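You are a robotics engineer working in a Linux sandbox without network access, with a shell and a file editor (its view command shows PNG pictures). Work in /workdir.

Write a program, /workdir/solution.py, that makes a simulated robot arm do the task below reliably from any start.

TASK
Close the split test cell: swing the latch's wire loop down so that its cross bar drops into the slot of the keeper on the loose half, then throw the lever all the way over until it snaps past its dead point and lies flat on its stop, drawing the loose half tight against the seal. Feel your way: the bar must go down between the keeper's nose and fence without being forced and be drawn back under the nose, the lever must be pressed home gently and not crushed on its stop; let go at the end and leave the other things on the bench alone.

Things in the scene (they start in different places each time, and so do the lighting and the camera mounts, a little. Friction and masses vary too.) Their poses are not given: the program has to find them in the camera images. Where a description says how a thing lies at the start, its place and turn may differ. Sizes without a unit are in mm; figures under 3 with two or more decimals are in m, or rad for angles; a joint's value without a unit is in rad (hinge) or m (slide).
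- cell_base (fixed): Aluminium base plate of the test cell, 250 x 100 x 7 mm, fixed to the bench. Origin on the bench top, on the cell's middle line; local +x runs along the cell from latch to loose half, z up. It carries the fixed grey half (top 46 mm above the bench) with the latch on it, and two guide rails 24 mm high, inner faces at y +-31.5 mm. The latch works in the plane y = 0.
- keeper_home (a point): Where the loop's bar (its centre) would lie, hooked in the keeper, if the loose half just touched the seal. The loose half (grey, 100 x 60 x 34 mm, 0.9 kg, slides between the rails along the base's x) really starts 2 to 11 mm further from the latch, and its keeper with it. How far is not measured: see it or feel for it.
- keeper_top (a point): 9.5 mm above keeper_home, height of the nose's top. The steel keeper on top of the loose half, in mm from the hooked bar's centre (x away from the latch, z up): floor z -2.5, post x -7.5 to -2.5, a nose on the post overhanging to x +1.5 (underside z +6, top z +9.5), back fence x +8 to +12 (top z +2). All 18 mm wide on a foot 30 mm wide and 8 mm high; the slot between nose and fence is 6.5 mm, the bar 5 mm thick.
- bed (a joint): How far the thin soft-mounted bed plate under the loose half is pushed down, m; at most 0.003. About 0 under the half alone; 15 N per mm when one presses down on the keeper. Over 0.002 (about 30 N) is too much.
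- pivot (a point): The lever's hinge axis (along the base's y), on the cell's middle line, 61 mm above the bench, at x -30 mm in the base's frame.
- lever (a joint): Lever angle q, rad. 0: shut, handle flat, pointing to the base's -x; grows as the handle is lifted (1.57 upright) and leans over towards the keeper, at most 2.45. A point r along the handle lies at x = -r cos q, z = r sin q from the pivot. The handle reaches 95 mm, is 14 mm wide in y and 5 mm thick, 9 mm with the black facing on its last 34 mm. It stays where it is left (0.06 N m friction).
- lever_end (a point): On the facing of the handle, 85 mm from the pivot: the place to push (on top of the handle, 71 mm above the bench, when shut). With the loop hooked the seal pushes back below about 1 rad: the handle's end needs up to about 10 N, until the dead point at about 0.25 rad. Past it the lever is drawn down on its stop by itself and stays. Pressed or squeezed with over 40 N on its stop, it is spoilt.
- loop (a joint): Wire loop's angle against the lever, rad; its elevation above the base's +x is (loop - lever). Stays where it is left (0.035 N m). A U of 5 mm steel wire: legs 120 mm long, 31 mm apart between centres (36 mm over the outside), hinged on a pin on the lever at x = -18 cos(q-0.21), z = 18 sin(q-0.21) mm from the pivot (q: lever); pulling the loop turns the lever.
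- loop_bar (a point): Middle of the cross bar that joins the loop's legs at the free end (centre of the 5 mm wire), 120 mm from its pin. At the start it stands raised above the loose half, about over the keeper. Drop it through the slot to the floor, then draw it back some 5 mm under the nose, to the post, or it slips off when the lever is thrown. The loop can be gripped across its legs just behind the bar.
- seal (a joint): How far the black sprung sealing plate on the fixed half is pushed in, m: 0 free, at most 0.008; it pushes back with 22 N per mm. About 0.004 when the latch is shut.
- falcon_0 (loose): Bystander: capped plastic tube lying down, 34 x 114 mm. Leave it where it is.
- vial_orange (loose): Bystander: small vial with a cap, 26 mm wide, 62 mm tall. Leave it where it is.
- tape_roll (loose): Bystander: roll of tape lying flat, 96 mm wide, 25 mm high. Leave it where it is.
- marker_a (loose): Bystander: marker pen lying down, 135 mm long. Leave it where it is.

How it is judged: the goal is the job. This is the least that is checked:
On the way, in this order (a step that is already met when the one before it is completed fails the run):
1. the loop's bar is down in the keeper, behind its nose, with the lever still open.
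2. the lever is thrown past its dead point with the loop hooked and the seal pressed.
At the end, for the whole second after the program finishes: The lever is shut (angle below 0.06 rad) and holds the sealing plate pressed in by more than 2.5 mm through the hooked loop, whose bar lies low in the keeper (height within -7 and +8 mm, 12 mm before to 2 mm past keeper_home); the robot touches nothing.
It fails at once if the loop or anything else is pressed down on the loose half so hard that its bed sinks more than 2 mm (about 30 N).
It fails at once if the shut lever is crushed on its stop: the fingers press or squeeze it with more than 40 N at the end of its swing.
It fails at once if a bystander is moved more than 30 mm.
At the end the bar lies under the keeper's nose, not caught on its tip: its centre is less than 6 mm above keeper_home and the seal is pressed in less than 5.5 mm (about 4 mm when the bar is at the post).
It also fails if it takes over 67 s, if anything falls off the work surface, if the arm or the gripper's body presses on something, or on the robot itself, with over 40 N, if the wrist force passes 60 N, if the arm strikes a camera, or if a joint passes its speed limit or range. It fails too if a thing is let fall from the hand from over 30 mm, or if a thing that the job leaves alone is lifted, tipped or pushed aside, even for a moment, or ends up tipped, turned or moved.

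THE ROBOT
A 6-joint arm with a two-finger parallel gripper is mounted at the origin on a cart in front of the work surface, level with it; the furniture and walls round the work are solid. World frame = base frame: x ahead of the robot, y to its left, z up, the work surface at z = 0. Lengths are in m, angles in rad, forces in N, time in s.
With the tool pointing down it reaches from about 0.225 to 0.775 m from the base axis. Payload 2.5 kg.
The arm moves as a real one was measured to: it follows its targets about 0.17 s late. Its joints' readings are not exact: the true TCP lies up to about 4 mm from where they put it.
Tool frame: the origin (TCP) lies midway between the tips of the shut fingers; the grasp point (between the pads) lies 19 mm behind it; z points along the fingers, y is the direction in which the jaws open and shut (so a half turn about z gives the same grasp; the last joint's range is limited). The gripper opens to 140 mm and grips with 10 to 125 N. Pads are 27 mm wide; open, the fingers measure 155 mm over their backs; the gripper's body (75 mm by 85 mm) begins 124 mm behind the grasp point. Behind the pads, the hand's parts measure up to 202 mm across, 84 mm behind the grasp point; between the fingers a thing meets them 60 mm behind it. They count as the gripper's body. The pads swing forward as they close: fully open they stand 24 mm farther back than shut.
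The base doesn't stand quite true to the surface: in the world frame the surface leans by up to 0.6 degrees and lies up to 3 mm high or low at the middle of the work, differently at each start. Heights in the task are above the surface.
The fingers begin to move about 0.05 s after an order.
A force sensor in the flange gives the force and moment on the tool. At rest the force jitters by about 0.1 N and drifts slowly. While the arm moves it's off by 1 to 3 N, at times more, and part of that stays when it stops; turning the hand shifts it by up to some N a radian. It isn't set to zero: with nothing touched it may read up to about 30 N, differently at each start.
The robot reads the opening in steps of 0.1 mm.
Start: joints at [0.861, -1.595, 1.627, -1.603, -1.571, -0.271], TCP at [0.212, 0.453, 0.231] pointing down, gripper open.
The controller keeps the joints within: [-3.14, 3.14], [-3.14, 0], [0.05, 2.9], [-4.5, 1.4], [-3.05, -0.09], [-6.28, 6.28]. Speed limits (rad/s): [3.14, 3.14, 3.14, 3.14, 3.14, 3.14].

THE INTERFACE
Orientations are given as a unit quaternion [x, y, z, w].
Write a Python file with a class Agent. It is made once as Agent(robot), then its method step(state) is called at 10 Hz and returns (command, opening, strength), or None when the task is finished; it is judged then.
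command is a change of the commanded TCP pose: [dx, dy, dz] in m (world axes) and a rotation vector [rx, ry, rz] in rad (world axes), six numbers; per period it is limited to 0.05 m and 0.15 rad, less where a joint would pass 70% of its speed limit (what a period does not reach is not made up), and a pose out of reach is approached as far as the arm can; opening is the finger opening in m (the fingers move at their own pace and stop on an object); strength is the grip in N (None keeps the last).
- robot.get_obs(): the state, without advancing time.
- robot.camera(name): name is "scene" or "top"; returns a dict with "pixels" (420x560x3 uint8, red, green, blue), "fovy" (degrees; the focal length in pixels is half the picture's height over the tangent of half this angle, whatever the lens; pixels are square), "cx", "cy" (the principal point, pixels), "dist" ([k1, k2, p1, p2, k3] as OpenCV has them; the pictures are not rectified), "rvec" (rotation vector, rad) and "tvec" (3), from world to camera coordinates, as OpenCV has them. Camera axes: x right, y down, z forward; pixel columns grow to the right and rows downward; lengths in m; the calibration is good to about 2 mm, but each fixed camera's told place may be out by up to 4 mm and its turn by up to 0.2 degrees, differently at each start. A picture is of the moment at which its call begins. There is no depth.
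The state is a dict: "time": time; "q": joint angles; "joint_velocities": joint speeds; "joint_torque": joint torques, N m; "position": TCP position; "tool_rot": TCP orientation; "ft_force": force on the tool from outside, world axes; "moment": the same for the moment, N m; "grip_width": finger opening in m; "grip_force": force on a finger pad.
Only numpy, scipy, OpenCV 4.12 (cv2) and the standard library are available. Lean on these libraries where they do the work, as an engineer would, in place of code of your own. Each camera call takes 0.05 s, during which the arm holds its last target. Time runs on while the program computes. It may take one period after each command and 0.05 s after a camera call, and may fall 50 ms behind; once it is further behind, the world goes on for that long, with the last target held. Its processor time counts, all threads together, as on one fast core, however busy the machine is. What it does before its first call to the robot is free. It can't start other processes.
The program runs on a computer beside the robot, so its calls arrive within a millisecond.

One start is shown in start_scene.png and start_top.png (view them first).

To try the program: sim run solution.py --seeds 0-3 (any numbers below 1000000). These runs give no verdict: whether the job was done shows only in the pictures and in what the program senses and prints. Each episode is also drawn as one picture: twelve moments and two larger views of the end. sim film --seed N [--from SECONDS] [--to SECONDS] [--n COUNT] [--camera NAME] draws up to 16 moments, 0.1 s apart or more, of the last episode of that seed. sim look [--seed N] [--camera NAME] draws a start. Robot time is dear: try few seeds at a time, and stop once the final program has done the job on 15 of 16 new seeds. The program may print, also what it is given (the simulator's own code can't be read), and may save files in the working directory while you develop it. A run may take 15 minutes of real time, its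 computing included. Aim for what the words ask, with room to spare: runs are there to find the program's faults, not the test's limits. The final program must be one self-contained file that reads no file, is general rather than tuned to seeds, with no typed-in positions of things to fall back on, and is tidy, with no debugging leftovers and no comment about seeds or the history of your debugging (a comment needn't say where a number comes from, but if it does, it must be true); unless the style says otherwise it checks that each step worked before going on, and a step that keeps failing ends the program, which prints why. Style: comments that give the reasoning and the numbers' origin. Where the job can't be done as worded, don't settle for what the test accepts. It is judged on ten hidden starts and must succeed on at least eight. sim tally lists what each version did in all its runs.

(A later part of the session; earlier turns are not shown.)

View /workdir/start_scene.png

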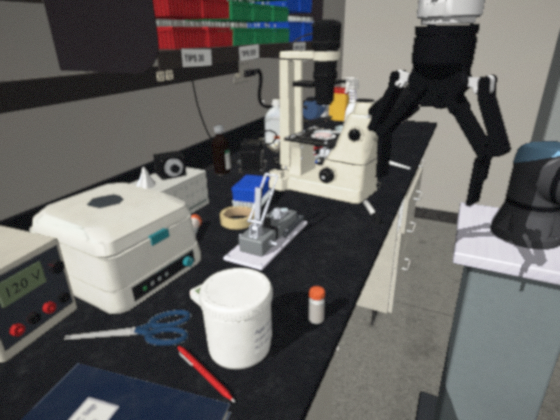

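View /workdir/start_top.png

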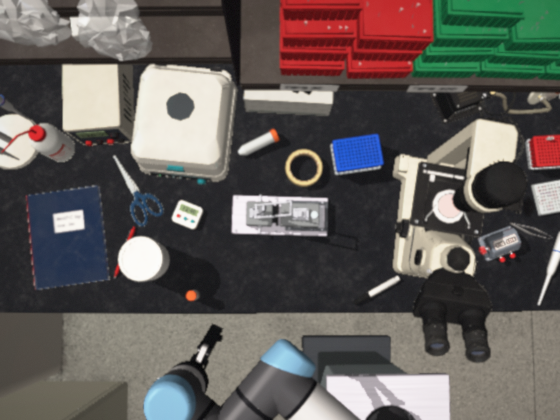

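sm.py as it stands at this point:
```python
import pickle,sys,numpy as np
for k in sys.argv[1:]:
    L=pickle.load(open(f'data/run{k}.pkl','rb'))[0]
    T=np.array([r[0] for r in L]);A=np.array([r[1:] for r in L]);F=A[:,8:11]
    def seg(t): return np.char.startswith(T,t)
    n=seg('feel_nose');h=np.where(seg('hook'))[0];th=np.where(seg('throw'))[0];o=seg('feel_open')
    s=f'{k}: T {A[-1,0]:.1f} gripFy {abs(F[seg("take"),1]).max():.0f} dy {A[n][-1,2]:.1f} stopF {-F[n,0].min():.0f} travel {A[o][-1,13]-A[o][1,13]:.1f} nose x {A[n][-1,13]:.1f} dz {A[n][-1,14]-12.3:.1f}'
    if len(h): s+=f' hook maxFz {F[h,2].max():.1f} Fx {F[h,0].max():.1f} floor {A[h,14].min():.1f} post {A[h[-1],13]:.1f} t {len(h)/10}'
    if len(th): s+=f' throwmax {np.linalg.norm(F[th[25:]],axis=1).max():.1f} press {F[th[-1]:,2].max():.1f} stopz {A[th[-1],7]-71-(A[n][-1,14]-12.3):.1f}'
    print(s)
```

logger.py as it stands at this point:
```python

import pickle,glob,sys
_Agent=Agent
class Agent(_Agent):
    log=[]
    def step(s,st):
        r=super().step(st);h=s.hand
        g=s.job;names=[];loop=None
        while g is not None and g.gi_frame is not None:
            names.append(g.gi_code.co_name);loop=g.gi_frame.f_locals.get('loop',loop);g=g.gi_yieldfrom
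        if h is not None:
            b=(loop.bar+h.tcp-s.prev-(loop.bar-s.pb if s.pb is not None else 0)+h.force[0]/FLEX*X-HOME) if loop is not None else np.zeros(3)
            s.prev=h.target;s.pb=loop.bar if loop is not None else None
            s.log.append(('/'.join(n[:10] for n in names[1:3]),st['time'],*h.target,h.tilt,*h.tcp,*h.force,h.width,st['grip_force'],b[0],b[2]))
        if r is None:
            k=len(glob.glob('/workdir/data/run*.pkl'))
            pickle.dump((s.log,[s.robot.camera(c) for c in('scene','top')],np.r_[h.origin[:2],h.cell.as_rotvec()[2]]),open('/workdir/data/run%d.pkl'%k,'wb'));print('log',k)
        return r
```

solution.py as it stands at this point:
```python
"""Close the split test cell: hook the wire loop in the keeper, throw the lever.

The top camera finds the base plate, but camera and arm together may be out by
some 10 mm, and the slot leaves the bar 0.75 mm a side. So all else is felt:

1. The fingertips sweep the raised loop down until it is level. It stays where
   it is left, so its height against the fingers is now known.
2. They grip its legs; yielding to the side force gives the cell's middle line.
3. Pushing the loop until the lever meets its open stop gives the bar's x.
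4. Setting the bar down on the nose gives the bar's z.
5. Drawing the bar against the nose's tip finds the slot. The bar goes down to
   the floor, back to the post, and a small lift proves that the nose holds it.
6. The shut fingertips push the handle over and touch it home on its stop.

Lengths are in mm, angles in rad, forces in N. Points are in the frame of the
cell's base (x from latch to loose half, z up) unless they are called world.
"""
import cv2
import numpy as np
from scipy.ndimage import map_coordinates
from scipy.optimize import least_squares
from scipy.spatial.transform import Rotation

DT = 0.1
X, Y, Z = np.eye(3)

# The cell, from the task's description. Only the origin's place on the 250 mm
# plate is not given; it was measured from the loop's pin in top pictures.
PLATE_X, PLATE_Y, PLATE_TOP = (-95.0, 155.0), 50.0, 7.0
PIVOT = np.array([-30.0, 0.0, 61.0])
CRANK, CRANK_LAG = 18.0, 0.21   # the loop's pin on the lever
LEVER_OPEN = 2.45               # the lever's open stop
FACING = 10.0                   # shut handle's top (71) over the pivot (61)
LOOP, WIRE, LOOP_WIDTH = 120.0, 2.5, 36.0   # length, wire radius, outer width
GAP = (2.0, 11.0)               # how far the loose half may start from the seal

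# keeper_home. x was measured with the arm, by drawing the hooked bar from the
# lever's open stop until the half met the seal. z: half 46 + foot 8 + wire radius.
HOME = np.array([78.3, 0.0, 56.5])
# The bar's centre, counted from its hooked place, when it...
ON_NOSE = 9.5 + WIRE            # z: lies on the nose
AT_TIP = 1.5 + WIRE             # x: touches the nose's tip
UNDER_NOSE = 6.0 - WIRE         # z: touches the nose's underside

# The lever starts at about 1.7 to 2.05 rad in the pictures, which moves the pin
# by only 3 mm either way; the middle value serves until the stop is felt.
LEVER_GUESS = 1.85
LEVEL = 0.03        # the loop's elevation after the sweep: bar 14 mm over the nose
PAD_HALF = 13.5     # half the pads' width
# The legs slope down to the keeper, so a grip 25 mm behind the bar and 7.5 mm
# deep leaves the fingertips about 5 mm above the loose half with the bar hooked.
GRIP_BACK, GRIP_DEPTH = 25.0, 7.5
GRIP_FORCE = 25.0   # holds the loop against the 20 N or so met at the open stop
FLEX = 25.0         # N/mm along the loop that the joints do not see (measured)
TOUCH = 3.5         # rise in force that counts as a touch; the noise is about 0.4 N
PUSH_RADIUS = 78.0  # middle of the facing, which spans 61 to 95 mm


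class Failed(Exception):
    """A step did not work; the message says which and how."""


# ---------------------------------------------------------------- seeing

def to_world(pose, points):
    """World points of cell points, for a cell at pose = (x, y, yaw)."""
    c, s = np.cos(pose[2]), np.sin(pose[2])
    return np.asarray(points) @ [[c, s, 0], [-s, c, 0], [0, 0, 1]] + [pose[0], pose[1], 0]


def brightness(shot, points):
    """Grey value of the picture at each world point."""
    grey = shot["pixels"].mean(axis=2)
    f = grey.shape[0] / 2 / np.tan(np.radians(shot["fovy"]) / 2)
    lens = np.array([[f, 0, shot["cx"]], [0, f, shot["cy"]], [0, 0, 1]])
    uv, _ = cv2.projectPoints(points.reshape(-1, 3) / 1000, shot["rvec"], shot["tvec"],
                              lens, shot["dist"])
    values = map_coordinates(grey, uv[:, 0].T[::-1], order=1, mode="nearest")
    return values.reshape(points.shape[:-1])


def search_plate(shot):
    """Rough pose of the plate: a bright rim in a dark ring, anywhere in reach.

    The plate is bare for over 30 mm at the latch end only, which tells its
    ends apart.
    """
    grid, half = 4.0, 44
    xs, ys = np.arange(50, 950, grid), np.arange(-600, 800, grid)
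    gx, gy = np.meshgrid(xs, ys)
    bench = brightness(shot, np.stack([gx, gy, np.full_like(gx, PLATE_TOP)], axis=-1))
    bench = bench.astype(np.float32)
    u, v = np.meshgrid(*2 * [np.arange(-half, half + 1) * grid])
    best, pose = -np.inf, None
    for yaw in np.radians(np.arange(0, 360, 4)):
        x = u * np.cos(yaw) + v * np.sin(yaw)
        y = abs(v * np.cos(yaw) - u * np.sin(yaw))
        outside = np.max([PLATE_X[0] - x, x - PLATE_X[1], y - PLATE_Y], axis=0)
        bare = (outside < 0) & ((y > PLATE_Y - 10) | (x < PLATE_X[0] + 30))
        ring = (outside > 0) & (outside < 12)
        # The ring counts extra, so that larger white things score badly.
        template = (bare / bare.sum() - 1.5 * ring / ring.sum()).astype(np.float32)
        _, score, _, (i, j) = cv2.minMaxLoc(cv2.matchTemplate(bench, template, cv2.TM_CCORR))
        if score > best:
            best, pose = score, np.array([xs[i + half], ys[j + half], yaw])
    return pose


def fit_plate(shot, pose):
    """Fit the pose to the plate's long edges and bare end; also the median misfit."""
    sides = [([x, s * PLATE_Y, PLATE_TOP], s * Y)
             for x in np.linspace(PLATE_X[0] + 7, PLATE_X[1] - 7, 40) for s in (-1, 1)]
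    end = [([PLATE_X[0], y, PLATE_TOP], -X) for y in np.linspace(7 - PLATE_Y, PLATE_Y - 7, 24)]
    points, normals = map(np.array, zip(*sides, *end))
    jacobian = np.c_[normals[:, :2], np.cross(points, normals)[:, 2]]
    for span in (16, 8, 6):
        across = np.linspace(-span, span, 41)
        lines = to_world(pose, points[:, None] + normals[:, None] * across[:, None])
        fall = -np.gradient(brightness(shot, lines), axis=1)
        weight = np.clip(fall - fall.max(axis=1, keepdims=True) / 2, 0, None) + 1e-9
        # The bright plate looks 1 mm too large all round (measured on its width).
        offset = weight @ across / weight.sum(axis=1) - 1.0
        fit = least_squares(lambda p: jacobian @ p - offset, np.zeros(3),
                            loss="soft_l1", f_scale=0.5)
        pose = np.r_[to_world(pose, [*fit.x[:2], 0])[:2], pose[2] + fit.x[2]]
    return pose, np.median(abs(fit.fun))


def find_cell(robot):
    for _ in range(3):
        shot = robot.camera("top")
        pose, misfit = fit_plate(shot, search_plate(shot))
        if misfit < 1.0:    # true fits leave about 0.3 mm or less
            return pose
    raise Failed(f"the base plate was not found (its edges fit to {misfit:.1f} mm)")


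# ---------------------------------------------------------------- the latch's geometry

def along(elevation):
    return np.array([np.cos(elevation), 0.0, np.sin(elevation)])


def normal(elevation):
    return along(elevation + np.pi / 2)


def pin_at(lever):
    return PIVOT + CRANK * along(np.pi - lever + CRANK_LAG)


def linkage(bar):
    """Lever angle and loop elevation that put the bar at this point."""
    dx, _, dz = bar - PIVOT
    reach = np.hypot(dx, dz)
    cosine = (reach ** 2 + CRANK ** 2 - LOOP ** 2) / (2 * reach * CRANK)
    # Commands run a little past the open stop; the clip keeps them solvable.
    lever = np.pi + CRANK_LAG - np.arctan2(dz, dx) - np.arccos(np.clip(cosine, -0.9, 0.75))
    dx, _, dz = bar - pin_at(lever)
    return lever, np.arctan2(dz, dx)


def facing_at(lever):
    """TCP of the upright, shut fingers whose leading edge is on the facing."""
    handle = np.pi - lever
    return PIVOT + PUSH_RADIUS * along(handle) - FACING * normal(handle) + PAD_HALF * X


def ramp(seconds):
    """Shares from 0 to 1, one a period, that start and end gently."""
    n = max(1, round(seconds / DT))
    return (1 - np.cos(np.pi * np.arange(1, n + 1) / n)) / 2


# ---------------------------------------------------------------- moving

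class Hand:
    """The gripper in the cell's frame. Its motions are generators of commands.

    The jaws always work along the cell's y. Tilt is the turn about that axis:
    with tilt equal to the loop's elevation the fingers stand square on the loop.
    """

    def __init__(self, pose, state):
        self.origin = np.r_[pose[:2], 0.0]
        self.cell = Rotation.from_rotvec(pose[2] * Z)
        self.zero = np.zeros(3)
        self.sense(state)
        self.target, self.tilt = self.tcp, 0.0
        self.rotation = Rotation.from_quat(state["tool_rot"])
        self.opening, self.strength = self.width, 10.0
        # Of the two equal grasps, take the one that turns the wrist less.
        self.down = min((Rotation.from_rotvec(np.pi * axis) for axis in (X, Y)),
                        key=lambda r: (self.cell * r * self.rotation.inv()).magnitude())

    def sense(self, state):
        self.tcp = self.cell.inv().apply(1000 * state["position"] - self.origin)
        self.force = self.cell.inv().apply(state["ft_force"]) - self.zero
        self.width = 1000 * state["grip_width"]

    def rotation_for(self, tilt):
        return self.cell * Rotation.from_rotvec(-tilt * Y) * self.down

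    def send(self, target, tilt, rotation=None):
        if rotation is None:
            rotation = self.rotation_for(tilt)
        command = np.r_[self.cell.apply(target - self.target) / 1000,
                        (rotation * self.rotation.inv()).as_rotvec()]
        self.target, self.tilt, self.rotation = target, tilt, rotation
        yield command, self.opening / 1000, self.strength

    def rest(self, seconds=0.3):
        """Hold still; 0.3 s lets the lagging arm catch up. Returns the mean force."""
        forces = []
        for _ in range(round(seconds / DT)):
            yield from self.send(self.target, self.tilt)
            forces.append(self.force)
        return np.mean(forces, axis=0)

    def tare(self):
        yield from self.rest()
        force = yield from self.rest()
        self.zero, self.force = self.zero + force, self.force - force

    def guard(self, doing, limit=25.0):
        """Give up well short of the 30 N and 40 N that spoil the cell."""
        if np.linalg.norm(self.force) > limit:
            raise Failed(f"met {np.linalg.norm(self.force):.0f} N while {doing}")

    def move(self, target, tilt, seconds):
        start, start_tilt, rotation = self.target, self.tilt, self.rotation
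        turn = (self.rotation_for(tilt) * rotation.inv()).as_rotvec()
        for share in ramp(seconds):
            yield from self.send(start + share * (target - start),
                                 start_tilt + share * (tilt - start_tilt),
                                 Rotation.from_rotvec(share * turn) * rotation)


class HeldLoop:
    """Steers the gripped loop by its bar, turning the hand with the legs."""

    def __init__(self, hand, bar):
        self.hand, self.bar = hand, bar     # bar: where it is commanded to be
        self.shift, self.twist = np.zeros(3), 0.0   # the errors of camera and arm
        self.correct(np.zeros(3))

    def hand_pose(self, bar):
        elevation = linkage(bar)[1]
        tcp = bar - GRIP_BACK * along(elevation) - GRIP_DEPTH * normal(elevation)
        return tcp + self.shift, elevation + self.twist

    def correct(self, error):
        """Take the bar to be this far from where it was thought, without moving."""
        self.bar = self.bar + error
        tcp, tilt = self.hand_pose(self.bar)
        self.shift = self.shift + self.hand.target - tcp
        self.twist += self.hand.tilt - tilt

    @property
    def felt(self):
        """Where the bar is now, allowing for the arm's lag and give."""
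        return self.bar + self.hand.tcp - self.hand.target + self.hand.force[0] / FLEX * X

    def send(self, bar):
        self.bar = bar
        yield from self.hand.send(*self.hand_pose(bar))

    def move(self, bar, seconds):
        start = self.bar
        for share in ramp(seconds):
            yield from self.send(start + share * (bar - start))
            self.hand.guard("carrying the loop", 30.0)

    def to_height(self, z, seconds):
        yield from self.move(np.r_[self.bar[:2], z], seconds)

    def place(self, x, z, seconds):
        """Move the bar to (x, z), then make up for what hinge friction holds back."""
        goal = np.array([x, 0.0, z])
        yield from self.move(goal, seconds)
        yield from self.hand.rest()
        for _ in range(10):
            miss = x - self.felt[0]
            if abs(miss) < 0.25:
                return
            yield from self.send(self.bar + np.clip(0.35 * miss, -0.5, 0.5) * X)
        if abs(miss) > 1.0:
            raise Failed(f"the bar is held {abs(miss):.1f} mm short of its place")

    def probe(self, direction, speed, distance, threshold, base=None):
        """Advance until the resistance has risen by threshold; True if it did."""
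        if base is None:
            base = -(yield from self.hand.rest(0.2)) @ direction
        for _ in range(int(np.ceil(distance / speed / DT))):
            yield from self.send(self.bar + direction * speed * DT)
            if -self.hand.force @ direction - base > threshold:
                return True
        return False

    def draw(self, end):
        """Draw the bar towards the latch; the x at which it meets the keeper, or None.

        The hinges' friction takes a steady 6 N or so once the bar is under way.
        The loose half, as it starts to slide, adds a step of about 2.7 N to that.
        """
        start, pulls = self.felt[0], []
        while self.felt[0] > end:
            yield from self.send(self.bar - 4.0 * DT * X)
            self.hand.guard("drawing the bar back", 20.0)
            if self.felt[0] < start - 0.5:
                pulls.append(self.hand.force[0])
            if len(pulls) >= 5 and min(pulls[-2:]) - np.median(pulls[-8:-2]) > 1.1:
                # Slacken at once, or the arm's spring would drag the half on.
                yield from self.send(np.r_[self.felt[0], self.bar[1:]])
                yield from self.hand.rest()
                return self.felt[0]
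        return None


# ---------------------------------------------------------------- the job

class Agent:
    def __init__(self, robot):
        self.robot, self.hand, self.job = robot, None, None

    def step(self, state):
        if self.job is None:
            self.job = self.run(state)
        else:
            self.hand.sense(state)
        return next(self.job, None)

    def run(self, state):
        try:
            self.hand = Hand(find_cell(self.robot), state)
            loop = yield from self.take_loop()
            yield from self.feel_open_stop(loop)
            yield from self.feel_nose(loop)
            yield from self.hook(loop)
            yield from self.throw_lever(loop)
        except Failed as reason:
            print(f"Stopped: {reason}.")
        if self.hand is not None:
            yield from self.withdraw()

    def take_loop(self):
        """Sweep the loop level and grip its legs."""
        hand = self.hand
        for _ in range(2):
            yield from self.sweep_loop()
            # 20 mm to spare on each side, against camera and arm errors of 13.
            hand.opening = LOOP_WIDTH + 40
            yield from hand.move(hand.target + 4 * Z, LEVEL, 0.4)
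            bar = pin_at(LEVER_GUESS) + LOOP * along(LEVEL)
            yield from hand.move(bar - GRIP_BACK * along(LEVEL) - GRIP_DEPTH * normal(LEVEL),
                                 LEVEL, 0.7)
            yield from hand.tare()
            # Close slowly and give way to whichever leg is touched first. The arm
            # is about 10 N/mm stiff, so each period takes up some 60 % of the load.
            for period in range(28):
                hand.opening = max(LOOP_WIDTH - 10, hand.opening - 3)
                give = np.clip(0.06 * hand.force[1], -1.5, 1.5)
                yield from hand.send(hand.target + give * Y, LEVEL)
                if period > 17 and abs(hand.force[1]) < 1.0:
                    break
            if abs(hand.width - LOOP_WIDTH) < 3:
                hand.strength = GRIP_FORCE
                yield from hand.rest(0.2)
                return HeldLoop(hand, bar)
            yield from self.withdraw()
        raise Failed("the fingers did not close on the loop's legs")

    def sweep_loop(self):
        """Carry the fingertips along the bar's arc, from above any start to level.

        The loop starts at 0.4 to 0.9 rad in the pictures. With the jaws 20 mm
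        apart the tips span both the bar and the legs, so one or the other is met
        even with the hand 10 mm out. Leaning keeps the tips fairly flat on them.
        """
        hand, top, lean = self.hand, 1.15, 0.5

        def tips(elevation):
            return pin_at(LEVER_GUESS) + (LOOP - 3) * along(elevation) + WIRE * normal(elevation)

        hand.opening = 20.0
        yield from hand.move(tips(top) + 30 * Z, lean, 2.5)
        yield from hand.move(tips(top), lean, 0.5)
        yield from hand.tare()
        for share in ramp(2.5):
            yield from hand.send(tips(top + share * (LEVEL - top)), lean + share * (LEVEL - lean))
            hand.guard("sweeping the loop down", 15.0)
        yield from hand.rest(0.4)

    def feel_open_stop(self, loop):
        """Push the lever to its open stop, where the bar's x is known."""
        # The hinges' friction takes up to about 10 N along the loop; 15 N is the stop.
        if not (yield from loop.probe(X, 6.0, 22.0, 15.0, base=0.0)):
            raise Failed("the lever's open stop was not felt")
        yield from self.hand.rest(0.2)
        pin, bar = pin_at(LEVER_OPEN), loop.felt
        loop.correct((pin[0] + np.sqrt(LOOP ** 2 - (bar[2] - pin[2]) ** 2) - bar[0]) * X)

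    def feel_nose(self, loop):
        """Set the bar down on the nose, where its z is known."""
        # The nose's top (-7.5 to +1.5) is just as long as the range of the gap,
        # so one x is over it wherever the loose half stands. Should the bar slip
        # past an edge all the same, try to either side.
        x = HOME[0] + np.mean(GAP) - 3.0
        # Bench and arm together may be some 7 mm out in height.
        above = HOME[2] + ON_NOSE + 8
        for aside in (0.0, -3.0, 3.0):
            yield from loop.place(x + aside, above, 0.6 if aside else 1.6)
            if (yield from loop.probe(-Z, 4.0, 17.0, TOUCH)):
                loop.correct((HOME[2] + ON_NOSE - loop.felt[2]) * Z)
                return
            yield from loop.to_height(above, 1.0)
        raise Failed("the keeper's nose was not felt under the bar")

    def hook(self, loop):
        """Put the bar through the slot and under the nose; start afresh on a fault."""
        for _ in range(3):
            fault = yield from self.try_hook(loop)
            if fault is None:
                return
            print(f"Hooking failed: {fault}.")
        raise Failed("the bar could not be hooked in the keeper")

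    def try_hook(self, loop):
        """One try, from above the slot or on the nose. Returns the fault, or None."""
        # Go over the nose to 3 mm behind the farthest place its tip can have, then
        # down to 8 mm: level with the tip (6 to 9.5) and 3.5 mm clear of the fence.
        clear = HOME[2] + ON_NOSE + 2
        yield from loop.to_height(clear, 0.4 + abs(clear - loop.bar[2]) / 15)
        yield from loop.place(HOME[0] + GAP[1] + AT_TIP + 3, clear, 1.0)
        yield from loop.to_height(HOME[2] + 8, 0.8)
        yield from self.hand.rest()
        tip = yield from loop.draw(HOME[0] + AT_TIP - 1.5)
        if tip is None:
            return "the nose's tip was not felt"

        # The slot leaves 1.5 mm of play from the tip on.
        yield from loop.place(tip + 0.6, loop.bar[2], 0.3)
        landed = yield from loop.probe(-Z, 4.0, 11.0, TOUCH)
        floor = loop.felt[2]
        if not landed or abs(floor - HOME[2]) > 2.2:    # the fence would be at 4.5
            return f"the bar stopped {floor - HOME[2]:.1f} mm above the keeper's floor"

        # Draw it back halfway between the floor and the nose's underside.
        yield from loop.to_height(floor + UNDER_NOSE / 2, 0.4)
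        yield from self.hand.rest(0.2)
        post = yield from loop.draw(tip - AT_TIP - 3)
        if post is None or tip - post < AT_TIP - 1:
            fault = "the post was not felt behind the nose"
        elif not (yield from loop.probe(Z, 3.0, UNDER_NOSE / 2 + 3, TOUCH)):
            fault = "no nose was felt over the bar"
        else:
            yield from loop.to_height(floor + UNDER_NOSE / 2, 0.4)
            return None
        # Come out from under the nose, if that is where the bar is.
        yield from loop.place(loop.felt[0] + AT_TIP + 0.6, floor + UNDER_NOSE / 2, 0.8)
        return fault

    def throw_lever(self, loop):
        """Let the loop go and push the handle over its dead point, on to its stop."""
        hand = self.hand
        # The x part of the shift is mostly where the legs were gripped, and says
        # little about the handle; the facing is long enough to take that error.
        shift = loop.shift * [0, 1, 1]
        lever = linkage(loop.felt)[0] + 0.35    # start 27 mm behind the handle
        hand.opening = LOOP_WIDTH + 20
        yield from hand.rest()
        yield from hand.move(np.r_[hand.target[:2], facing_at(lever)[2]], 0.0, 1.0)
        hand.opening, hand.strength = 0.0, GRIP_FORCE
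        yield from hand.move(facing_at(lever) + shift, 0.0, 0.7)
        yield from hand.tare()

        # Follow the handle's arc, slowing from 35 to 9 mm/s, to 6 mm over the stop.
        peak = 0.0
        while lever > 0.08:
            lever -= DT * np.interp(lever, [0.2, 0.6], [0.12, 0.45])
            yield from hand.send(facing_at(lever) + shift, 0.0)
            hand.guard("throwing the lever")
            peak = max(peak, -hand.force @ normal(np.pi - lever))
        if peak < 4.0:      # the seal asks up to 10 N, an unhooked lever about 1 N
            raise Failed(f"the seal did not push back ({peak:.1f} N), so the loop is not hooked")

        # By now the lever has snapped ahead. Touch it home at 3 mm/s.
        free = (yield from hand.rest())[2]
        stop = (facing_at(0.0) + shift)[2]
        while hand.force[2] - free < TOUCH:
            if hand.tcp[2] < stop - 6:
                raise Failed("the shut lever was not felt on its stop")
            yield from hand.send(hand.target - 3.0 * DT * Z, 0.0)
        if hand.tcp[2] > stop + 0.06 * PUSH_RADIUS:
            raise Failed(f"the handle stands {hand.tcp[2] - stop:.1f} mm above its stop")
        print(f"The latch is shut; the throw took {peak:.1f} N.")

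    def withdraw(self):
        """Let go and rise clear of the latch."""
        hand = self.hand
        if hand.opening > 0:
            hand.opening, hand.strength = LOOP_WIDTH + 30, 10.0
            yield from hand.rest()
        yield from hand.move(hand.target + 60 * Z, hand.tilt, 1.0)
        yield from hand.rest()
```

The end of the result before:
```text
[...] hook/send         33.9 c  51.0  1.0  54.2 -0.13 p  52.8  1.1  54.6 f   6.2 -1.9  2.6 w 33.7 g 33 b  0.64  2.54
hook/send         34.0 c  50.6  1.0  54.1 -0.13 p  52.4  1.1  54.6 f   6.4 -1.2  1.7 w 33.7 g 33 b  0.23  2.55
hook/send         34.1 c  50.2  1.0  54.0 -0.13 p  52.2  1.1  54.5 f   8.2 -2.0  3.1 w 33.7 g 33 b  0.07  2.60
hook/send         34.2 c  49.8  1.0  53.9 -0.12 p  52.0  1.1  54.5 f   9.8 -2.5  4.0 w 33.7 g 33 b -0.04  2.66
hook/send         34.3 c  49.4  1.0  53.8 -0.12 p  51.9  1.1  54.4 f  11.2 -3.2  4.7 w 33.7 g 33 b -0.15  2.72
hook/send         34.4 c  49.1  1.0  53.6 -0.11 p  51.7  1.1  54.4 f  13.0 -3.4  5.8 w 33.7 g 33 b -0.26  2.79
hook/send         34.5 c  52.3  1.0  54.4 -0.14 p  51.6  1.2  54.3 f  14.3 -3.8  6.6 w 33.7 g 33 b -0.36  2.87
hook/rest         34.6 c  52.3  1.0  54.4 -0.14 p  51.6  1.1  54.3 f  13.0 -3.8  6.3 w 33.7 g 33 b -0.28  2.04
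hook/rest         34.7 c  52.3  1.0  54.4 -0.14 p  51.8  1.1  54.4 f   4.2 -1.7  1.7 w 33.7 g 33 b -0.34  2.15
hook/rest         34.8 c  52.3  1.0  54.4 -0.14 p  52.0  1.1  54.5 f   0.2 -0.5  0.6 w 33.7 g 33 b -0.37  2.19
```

```bash
cd /workdir; cat > dfl.py <<'E'
import pickle,sys,numpy as np
np.set_printoptions(linewidth=220,suppress=True)
for k in sys.argv[1:]:
    L=pickle.load(open(f'data/run{k}.pkl','rb'))[0]
    A=np.array([r[1:] for r in L]);T=[r[0] for r in L]
    d=A[1:,5]-A[:-1,1]; v=np.diff(A[:,1]); run=[]
    for i in range(1,len(v)):
        if -.43<v[i-1]<-.36 and T[i].startswith(('hook','enter')): run.append(i)
        else:
            if len(run)>9: print(k,'d',(d[run]*100).round().astype(int)); print(k,'f',(A[np.array(run)+1,8]*10).round().astype(int))
            run=[]
E
python3 dfl.py 0 1 2
```

View /workdir/pics/film_16_2.png

```text
0 d [-12  21  48  77 106 135 151 152 150 149 147 146 160 178 177 176 174 174 172 171 170 168 167 165 165 163 162 160 159 158 157 155 154 153 152 154 174 195 217 238 259 283 303 323 331]
0 f [-40 -23  -5   9  30  54  59  60  58  56  59  59  79  86  86  85  88  84  85  86  80  85  87  88  87  85  81  81  86  84  83  84  83  82  76  95 109 126 144 166 183 203 214 233 212]
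0 d [ 37  72 104 133 146 147 147 146 146 144 144 143 153 180 203 223 243 263 280 301]
0 f [-14   2  29  50  57  61  63  63  59  59  59  55  77 100 128 149 165 187 209 233]
1 d [ -7  26  57  86 115 144 155 153 153 152 151 150 149 148 147 146 145 143 142 142 141 139 147 171 169]
1 f [-38 -21  -2  19  43  72  75  71  73  70  67  65  68  67  64  69  67  65  63  68  69  63  74  88  94]
1 d [  9  40  68  96 124 139 139 138 138 138 136 135 134 133 132 132 131 144 158]
1 f [-26  -6  13  31  55  55  62  60  63  65  65  60  61  60  62  59  62  82  86]
1 d [ 30  55  78 109 139 156 155 154 153 152 151 150 149 147 145 144 142 140 139 138 154 173 192]
1 f [ -8   5  24  53  76  81  90  88  91  83  85  86  83  80  80  82  79  82  81  82 105 124 149]
2 d [-10  23  55  86 116 147 168 168 167 168 166 165 164 163 162 160 158 158 156 156 154 153 152 151 150 148 147 145 145 163 167]
2 f [-26 -12   7  30  50  67  74  72  72  76  73  75  69  70  71  70  66  63  63  65  62  61  62  62  61  68  63  63  62  77  76]
2 d [-10  23  55  86 117 142 145 144 143 142 141 140 139 137 136 135 134 133 153 154 153]
2 f [-24 -12   6  31  50  57  60  63  58  58  60  58  58  53  54  55  49  58  63  69  69]
2 d [ 19  47  76 107 138 150 150 148 146 144 142 140 158 180 203 225 250]
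2 f [-11   7  27  44  65  65  59  69  64  61  62  64  82  98 112 130 143]
```

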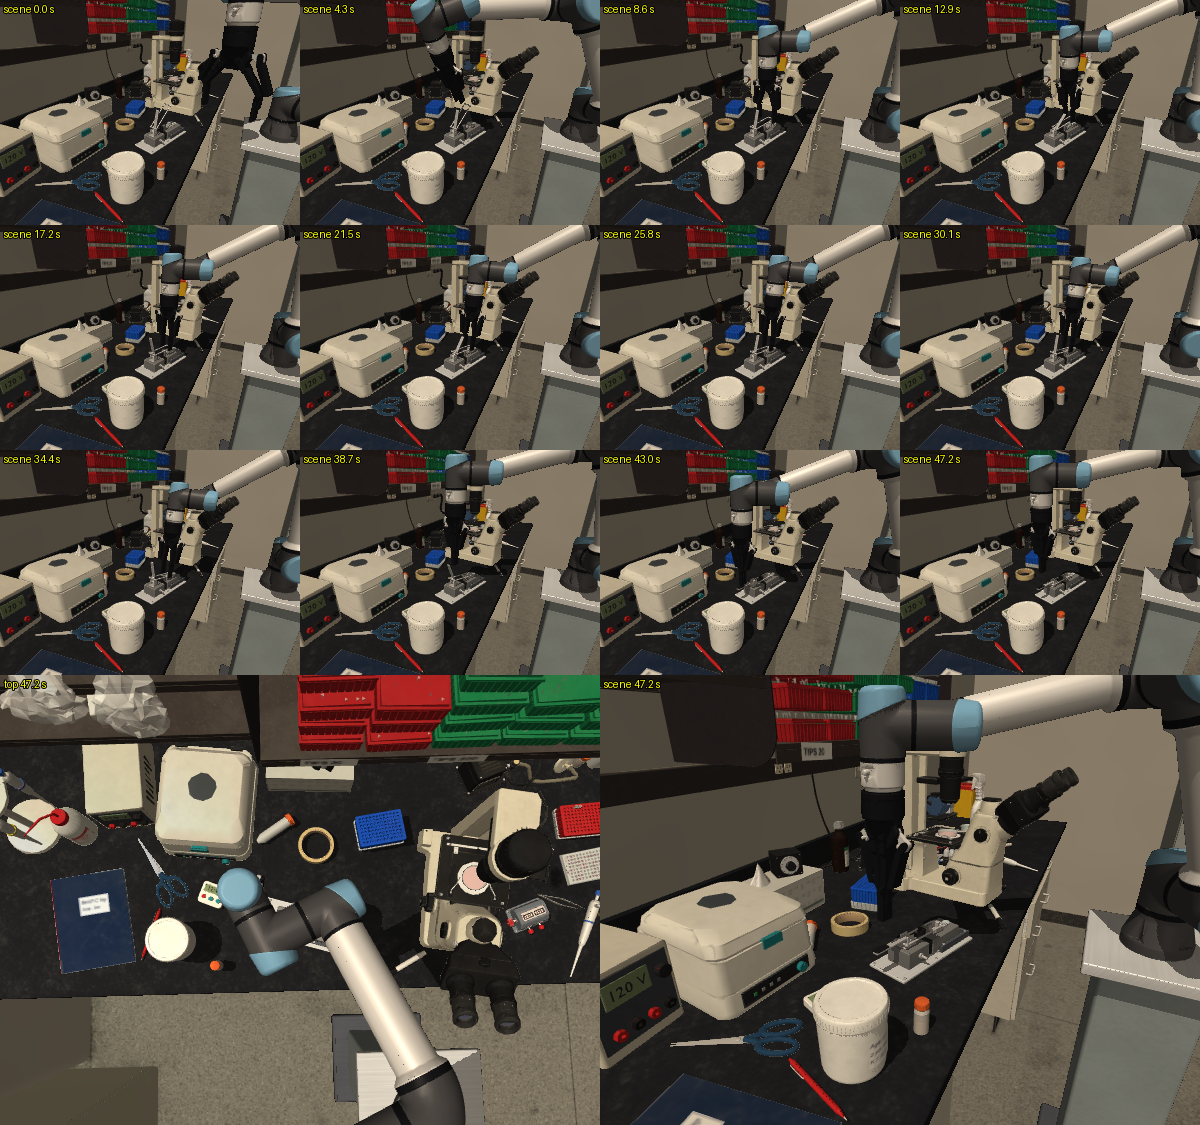

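```bash
cd /workdir; sim film --seed 1 --from 27 --to 28 --n 2 --camera top;  sim film --seed 1 --from 27 --to 28 --n 2 --camera scene; python3 - <<'E'
s=open('solution.py').read()
a=s.index('    def draw(self'); b=s.index('# ---------------------------------------------------------------- the job')
s=s[:a]+'''    def draw(self, end):
        """Draw the bar towards the latch; the x at which it meets the keeper, or None.

        The loose half slides at as little as 1 N, which is lost in the force
        sensor's noise. But the arm is a spring: at 4 mm/s it trails its target
        steadily to 0.02 mm, and the half added 0.18 mm or more in the trials.
        """
        start, trails = self.felt[0], []
        while self.felt[0] > end:
            yield from self.send(self.bar - 4.0 * DT * X)
            self.hand.guard("drawing the bar back", 20.0)
            if self.felt[0] > start - 0.5:      # still taking up the hinges' friction
                continue
            trails.append(self.hand.tcp[0] - self.hand.target[0])
            if trails[-1] - min(trails[-3:]) > 0.08:
                # Slacken at once, or the arm's spring would drag the half on.
                yield from self.send(np.r_[self.felt[0], self.bar[1:]])
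                yield from self.hand.rest()
                return self.felt[0]
        return None


'''+s[b:]
s=s.replace("to 6 mm over the stop","to 8 mm over the stop").replace("while lever > 0.08:","while lever > 0.1:")
s=s.replace('''        free = (yield from hand.rest())[2]
        stop = (facing_at(0.0) + shift)[2]
''','''        free = (yield from hand.rest())[2]
        # The bench's lean and the arm's errors leave this height unsure by a few mm.
        stop = (facing_at(0.0) + shift)[2]
''').replace("hand.tcp[2] > stop + 0.06 * PUSH_RADIUS","hand.tcp[2] > stop + 6")
open('solution.py','w').write(s)
E
ls -t pics | head -3
```

```text
picture: /workdir/pics/part_0_1.png
picture: /workdir/pics/part_1_1.png
part_1_1.png
part_0_1.png
film_16_2.png
```

View /workdir/pics/part_0_1.png

View /workdir/pics/part_1_1.png

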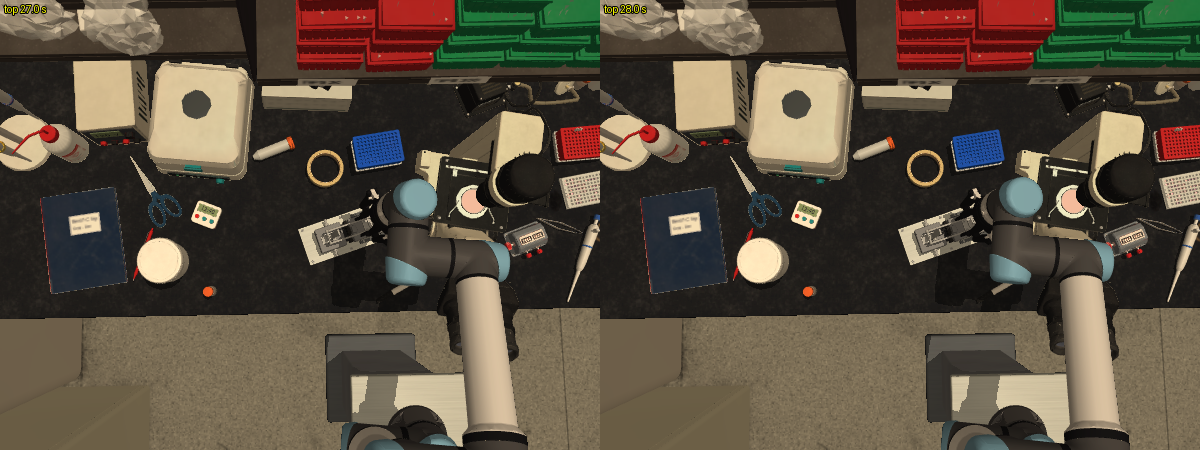

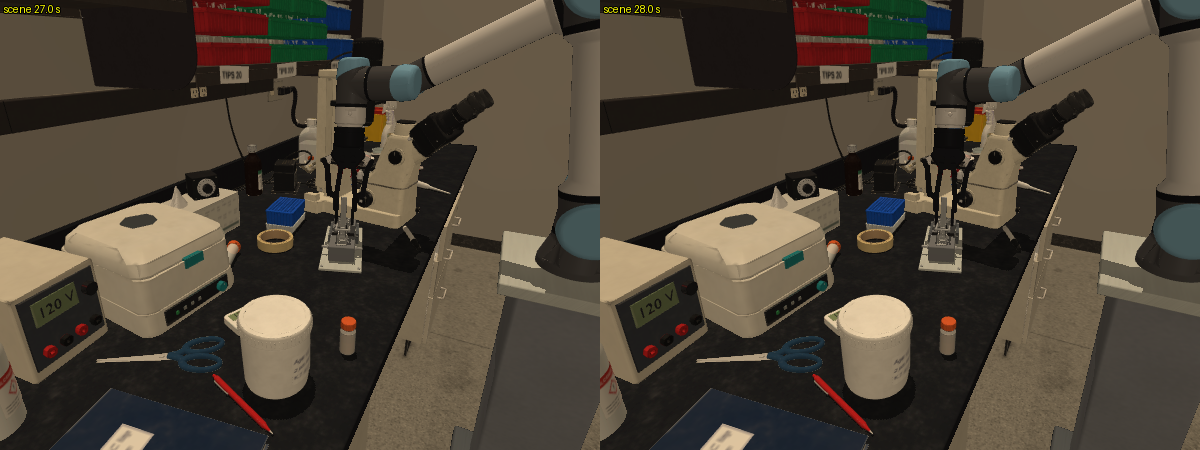

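```bash
cd /workdir; sed -i "s/^        if r is None:/        if r is None and h is not None:/; s/k=len(glob.glob('\/workdir\/data\/run\*.pkl'))/k=int(abs(h.origin[0])*100)/" logger.py
cat >> sm.py <<'E'
    b=A[:,13];v=np.diff(A[:,1]);print('    contacts',[round(b[i],1) for i in h[2:-1] if v[i-1]>1 and -.43<v[i-2]<-.36], 'tcp floor clearance ~',round(A[h,7].min()-46-(A[n][-1,14]-12.3),1))
E
cat solution.py logger.py > dev.py; sim run dev.py --seeds 3-7 | tee out.txt; python3 sm.py $(grep ' log ' out.txt | awk '{print $2}')
```

```text
seed 3: ran (46.71 s, 0.36 s of it while the program computed)
  peaks (forces smoothed over 0.04 s; joint_speed as a share of its limit): {'wrist_N': 20.46, 'joint_speed': 0.18}
  printed:
    The latch is shut; the throw took 10.6 N.
    log 56131
seed 4: stopped at 25.67 s: the arm or the gripper's body pressed on something with over 40 N (arm forearm on microscope_c20) (25.67 s, 0.34 s of it while the program computed)
  peaks (forces smoothed over 0.04 s; joint_speed as a share of its limit): {'wrist_N': 20.07, 'joint_speed': 0.14}
seed 5: ran (46.63 s, 0.18 s of it while the program computed)
  peaks (forces smoothed over 0.04 s; joint_speed as a share of its limit): {'wrist_N': 19.12, 'joint_speed': 0.15}
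  printed:
    The latch is shut; the throw took 8.5 N.
    log 54417
seed 6: ran (44.19 s, 0.34 s of it while the program computed)
  peaks (forces smoothed over 0.04 s; joint_speed as a share of its limit): {'wrist_N': 20.18, 'joint_speed': 0.13}
  printed:
    The latch is shut; the throw took 9.3 N.
    log 50924
seed 7: ran (45.32 s, 0.37 s of it while the program computed)
  peaks (forces smoothed over 0.04 s; joint_speed as a share of its limit): {'wrist_N': 20.87, 'joint_speed': 0.14}
  printed:
    The latch is shut; the throw took 7.8 N.
    log 51711
seed 3 drawn, picture: /workdir/pics/film_21_3.png
seed 4 drawn, picture: /workdir/pics/film_21_4.png
seed 5 drawn, picture: /workdir/pics/film_21_5.png
seed 6 drawn, picture: /workdir/pics/film_21_6.png
seed 7 drawn, picture: /workdir/pics/film_21_7.png
5 run
56131: T 45.3 gripFy 5 dy -1.5 stopF 22 travel 8.5 nose x 2.9 dz -4.1 hook maxFz 7.3 Fx 7.4 floor -0.5 post 3.0 t 15.5 throwmax 13.6 press 4.4 stopz 2.8
    contacts [np.float64(6.9), np.float64(2.8)] tcp floor clearance ~ 8.4
54417: T 45.2 gripFy 3 dy 0.1 stopF 19 travel 12.1 nose x 2.7 dz -4.5 hook maxFz 8.8 Fx 9.1 floor -0.5 post 2.3 t 15.7 throwmax 9.1 press 4.7 stopz 4.6
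    contacts [np.float64(6.4), np.float64(2.1)] tcp floor clearance ~ 8.6
50924: T 42.8 gripFy 11 dy -3.1 stopF 21 travel 8.9 nose x 3.0 dz 1.8 hook maxFz 7.5 Fx 7.2 floor -0.1 post 10.4 t 13.4 throwmax 10.4 press 4.6 stopz 1.8
    contacts [np.float64(14.6), np.float64(10.2)] tcp floor clearance ~ 7.2
51711: T 43.9 gripFy 14 dy -4.2 stopF 22 travel 8.2 nose x 2.9 dz -0.9 hook maxFz 9.6 Fx 7.1 floor 0.1 post 4.9 t 14.8 throwmax 8.0 press 5.7 stopz 3.0
    contacts [np.float64(8.7), np.float64(4.7)] tcp floor clearance ~ 8.2
```

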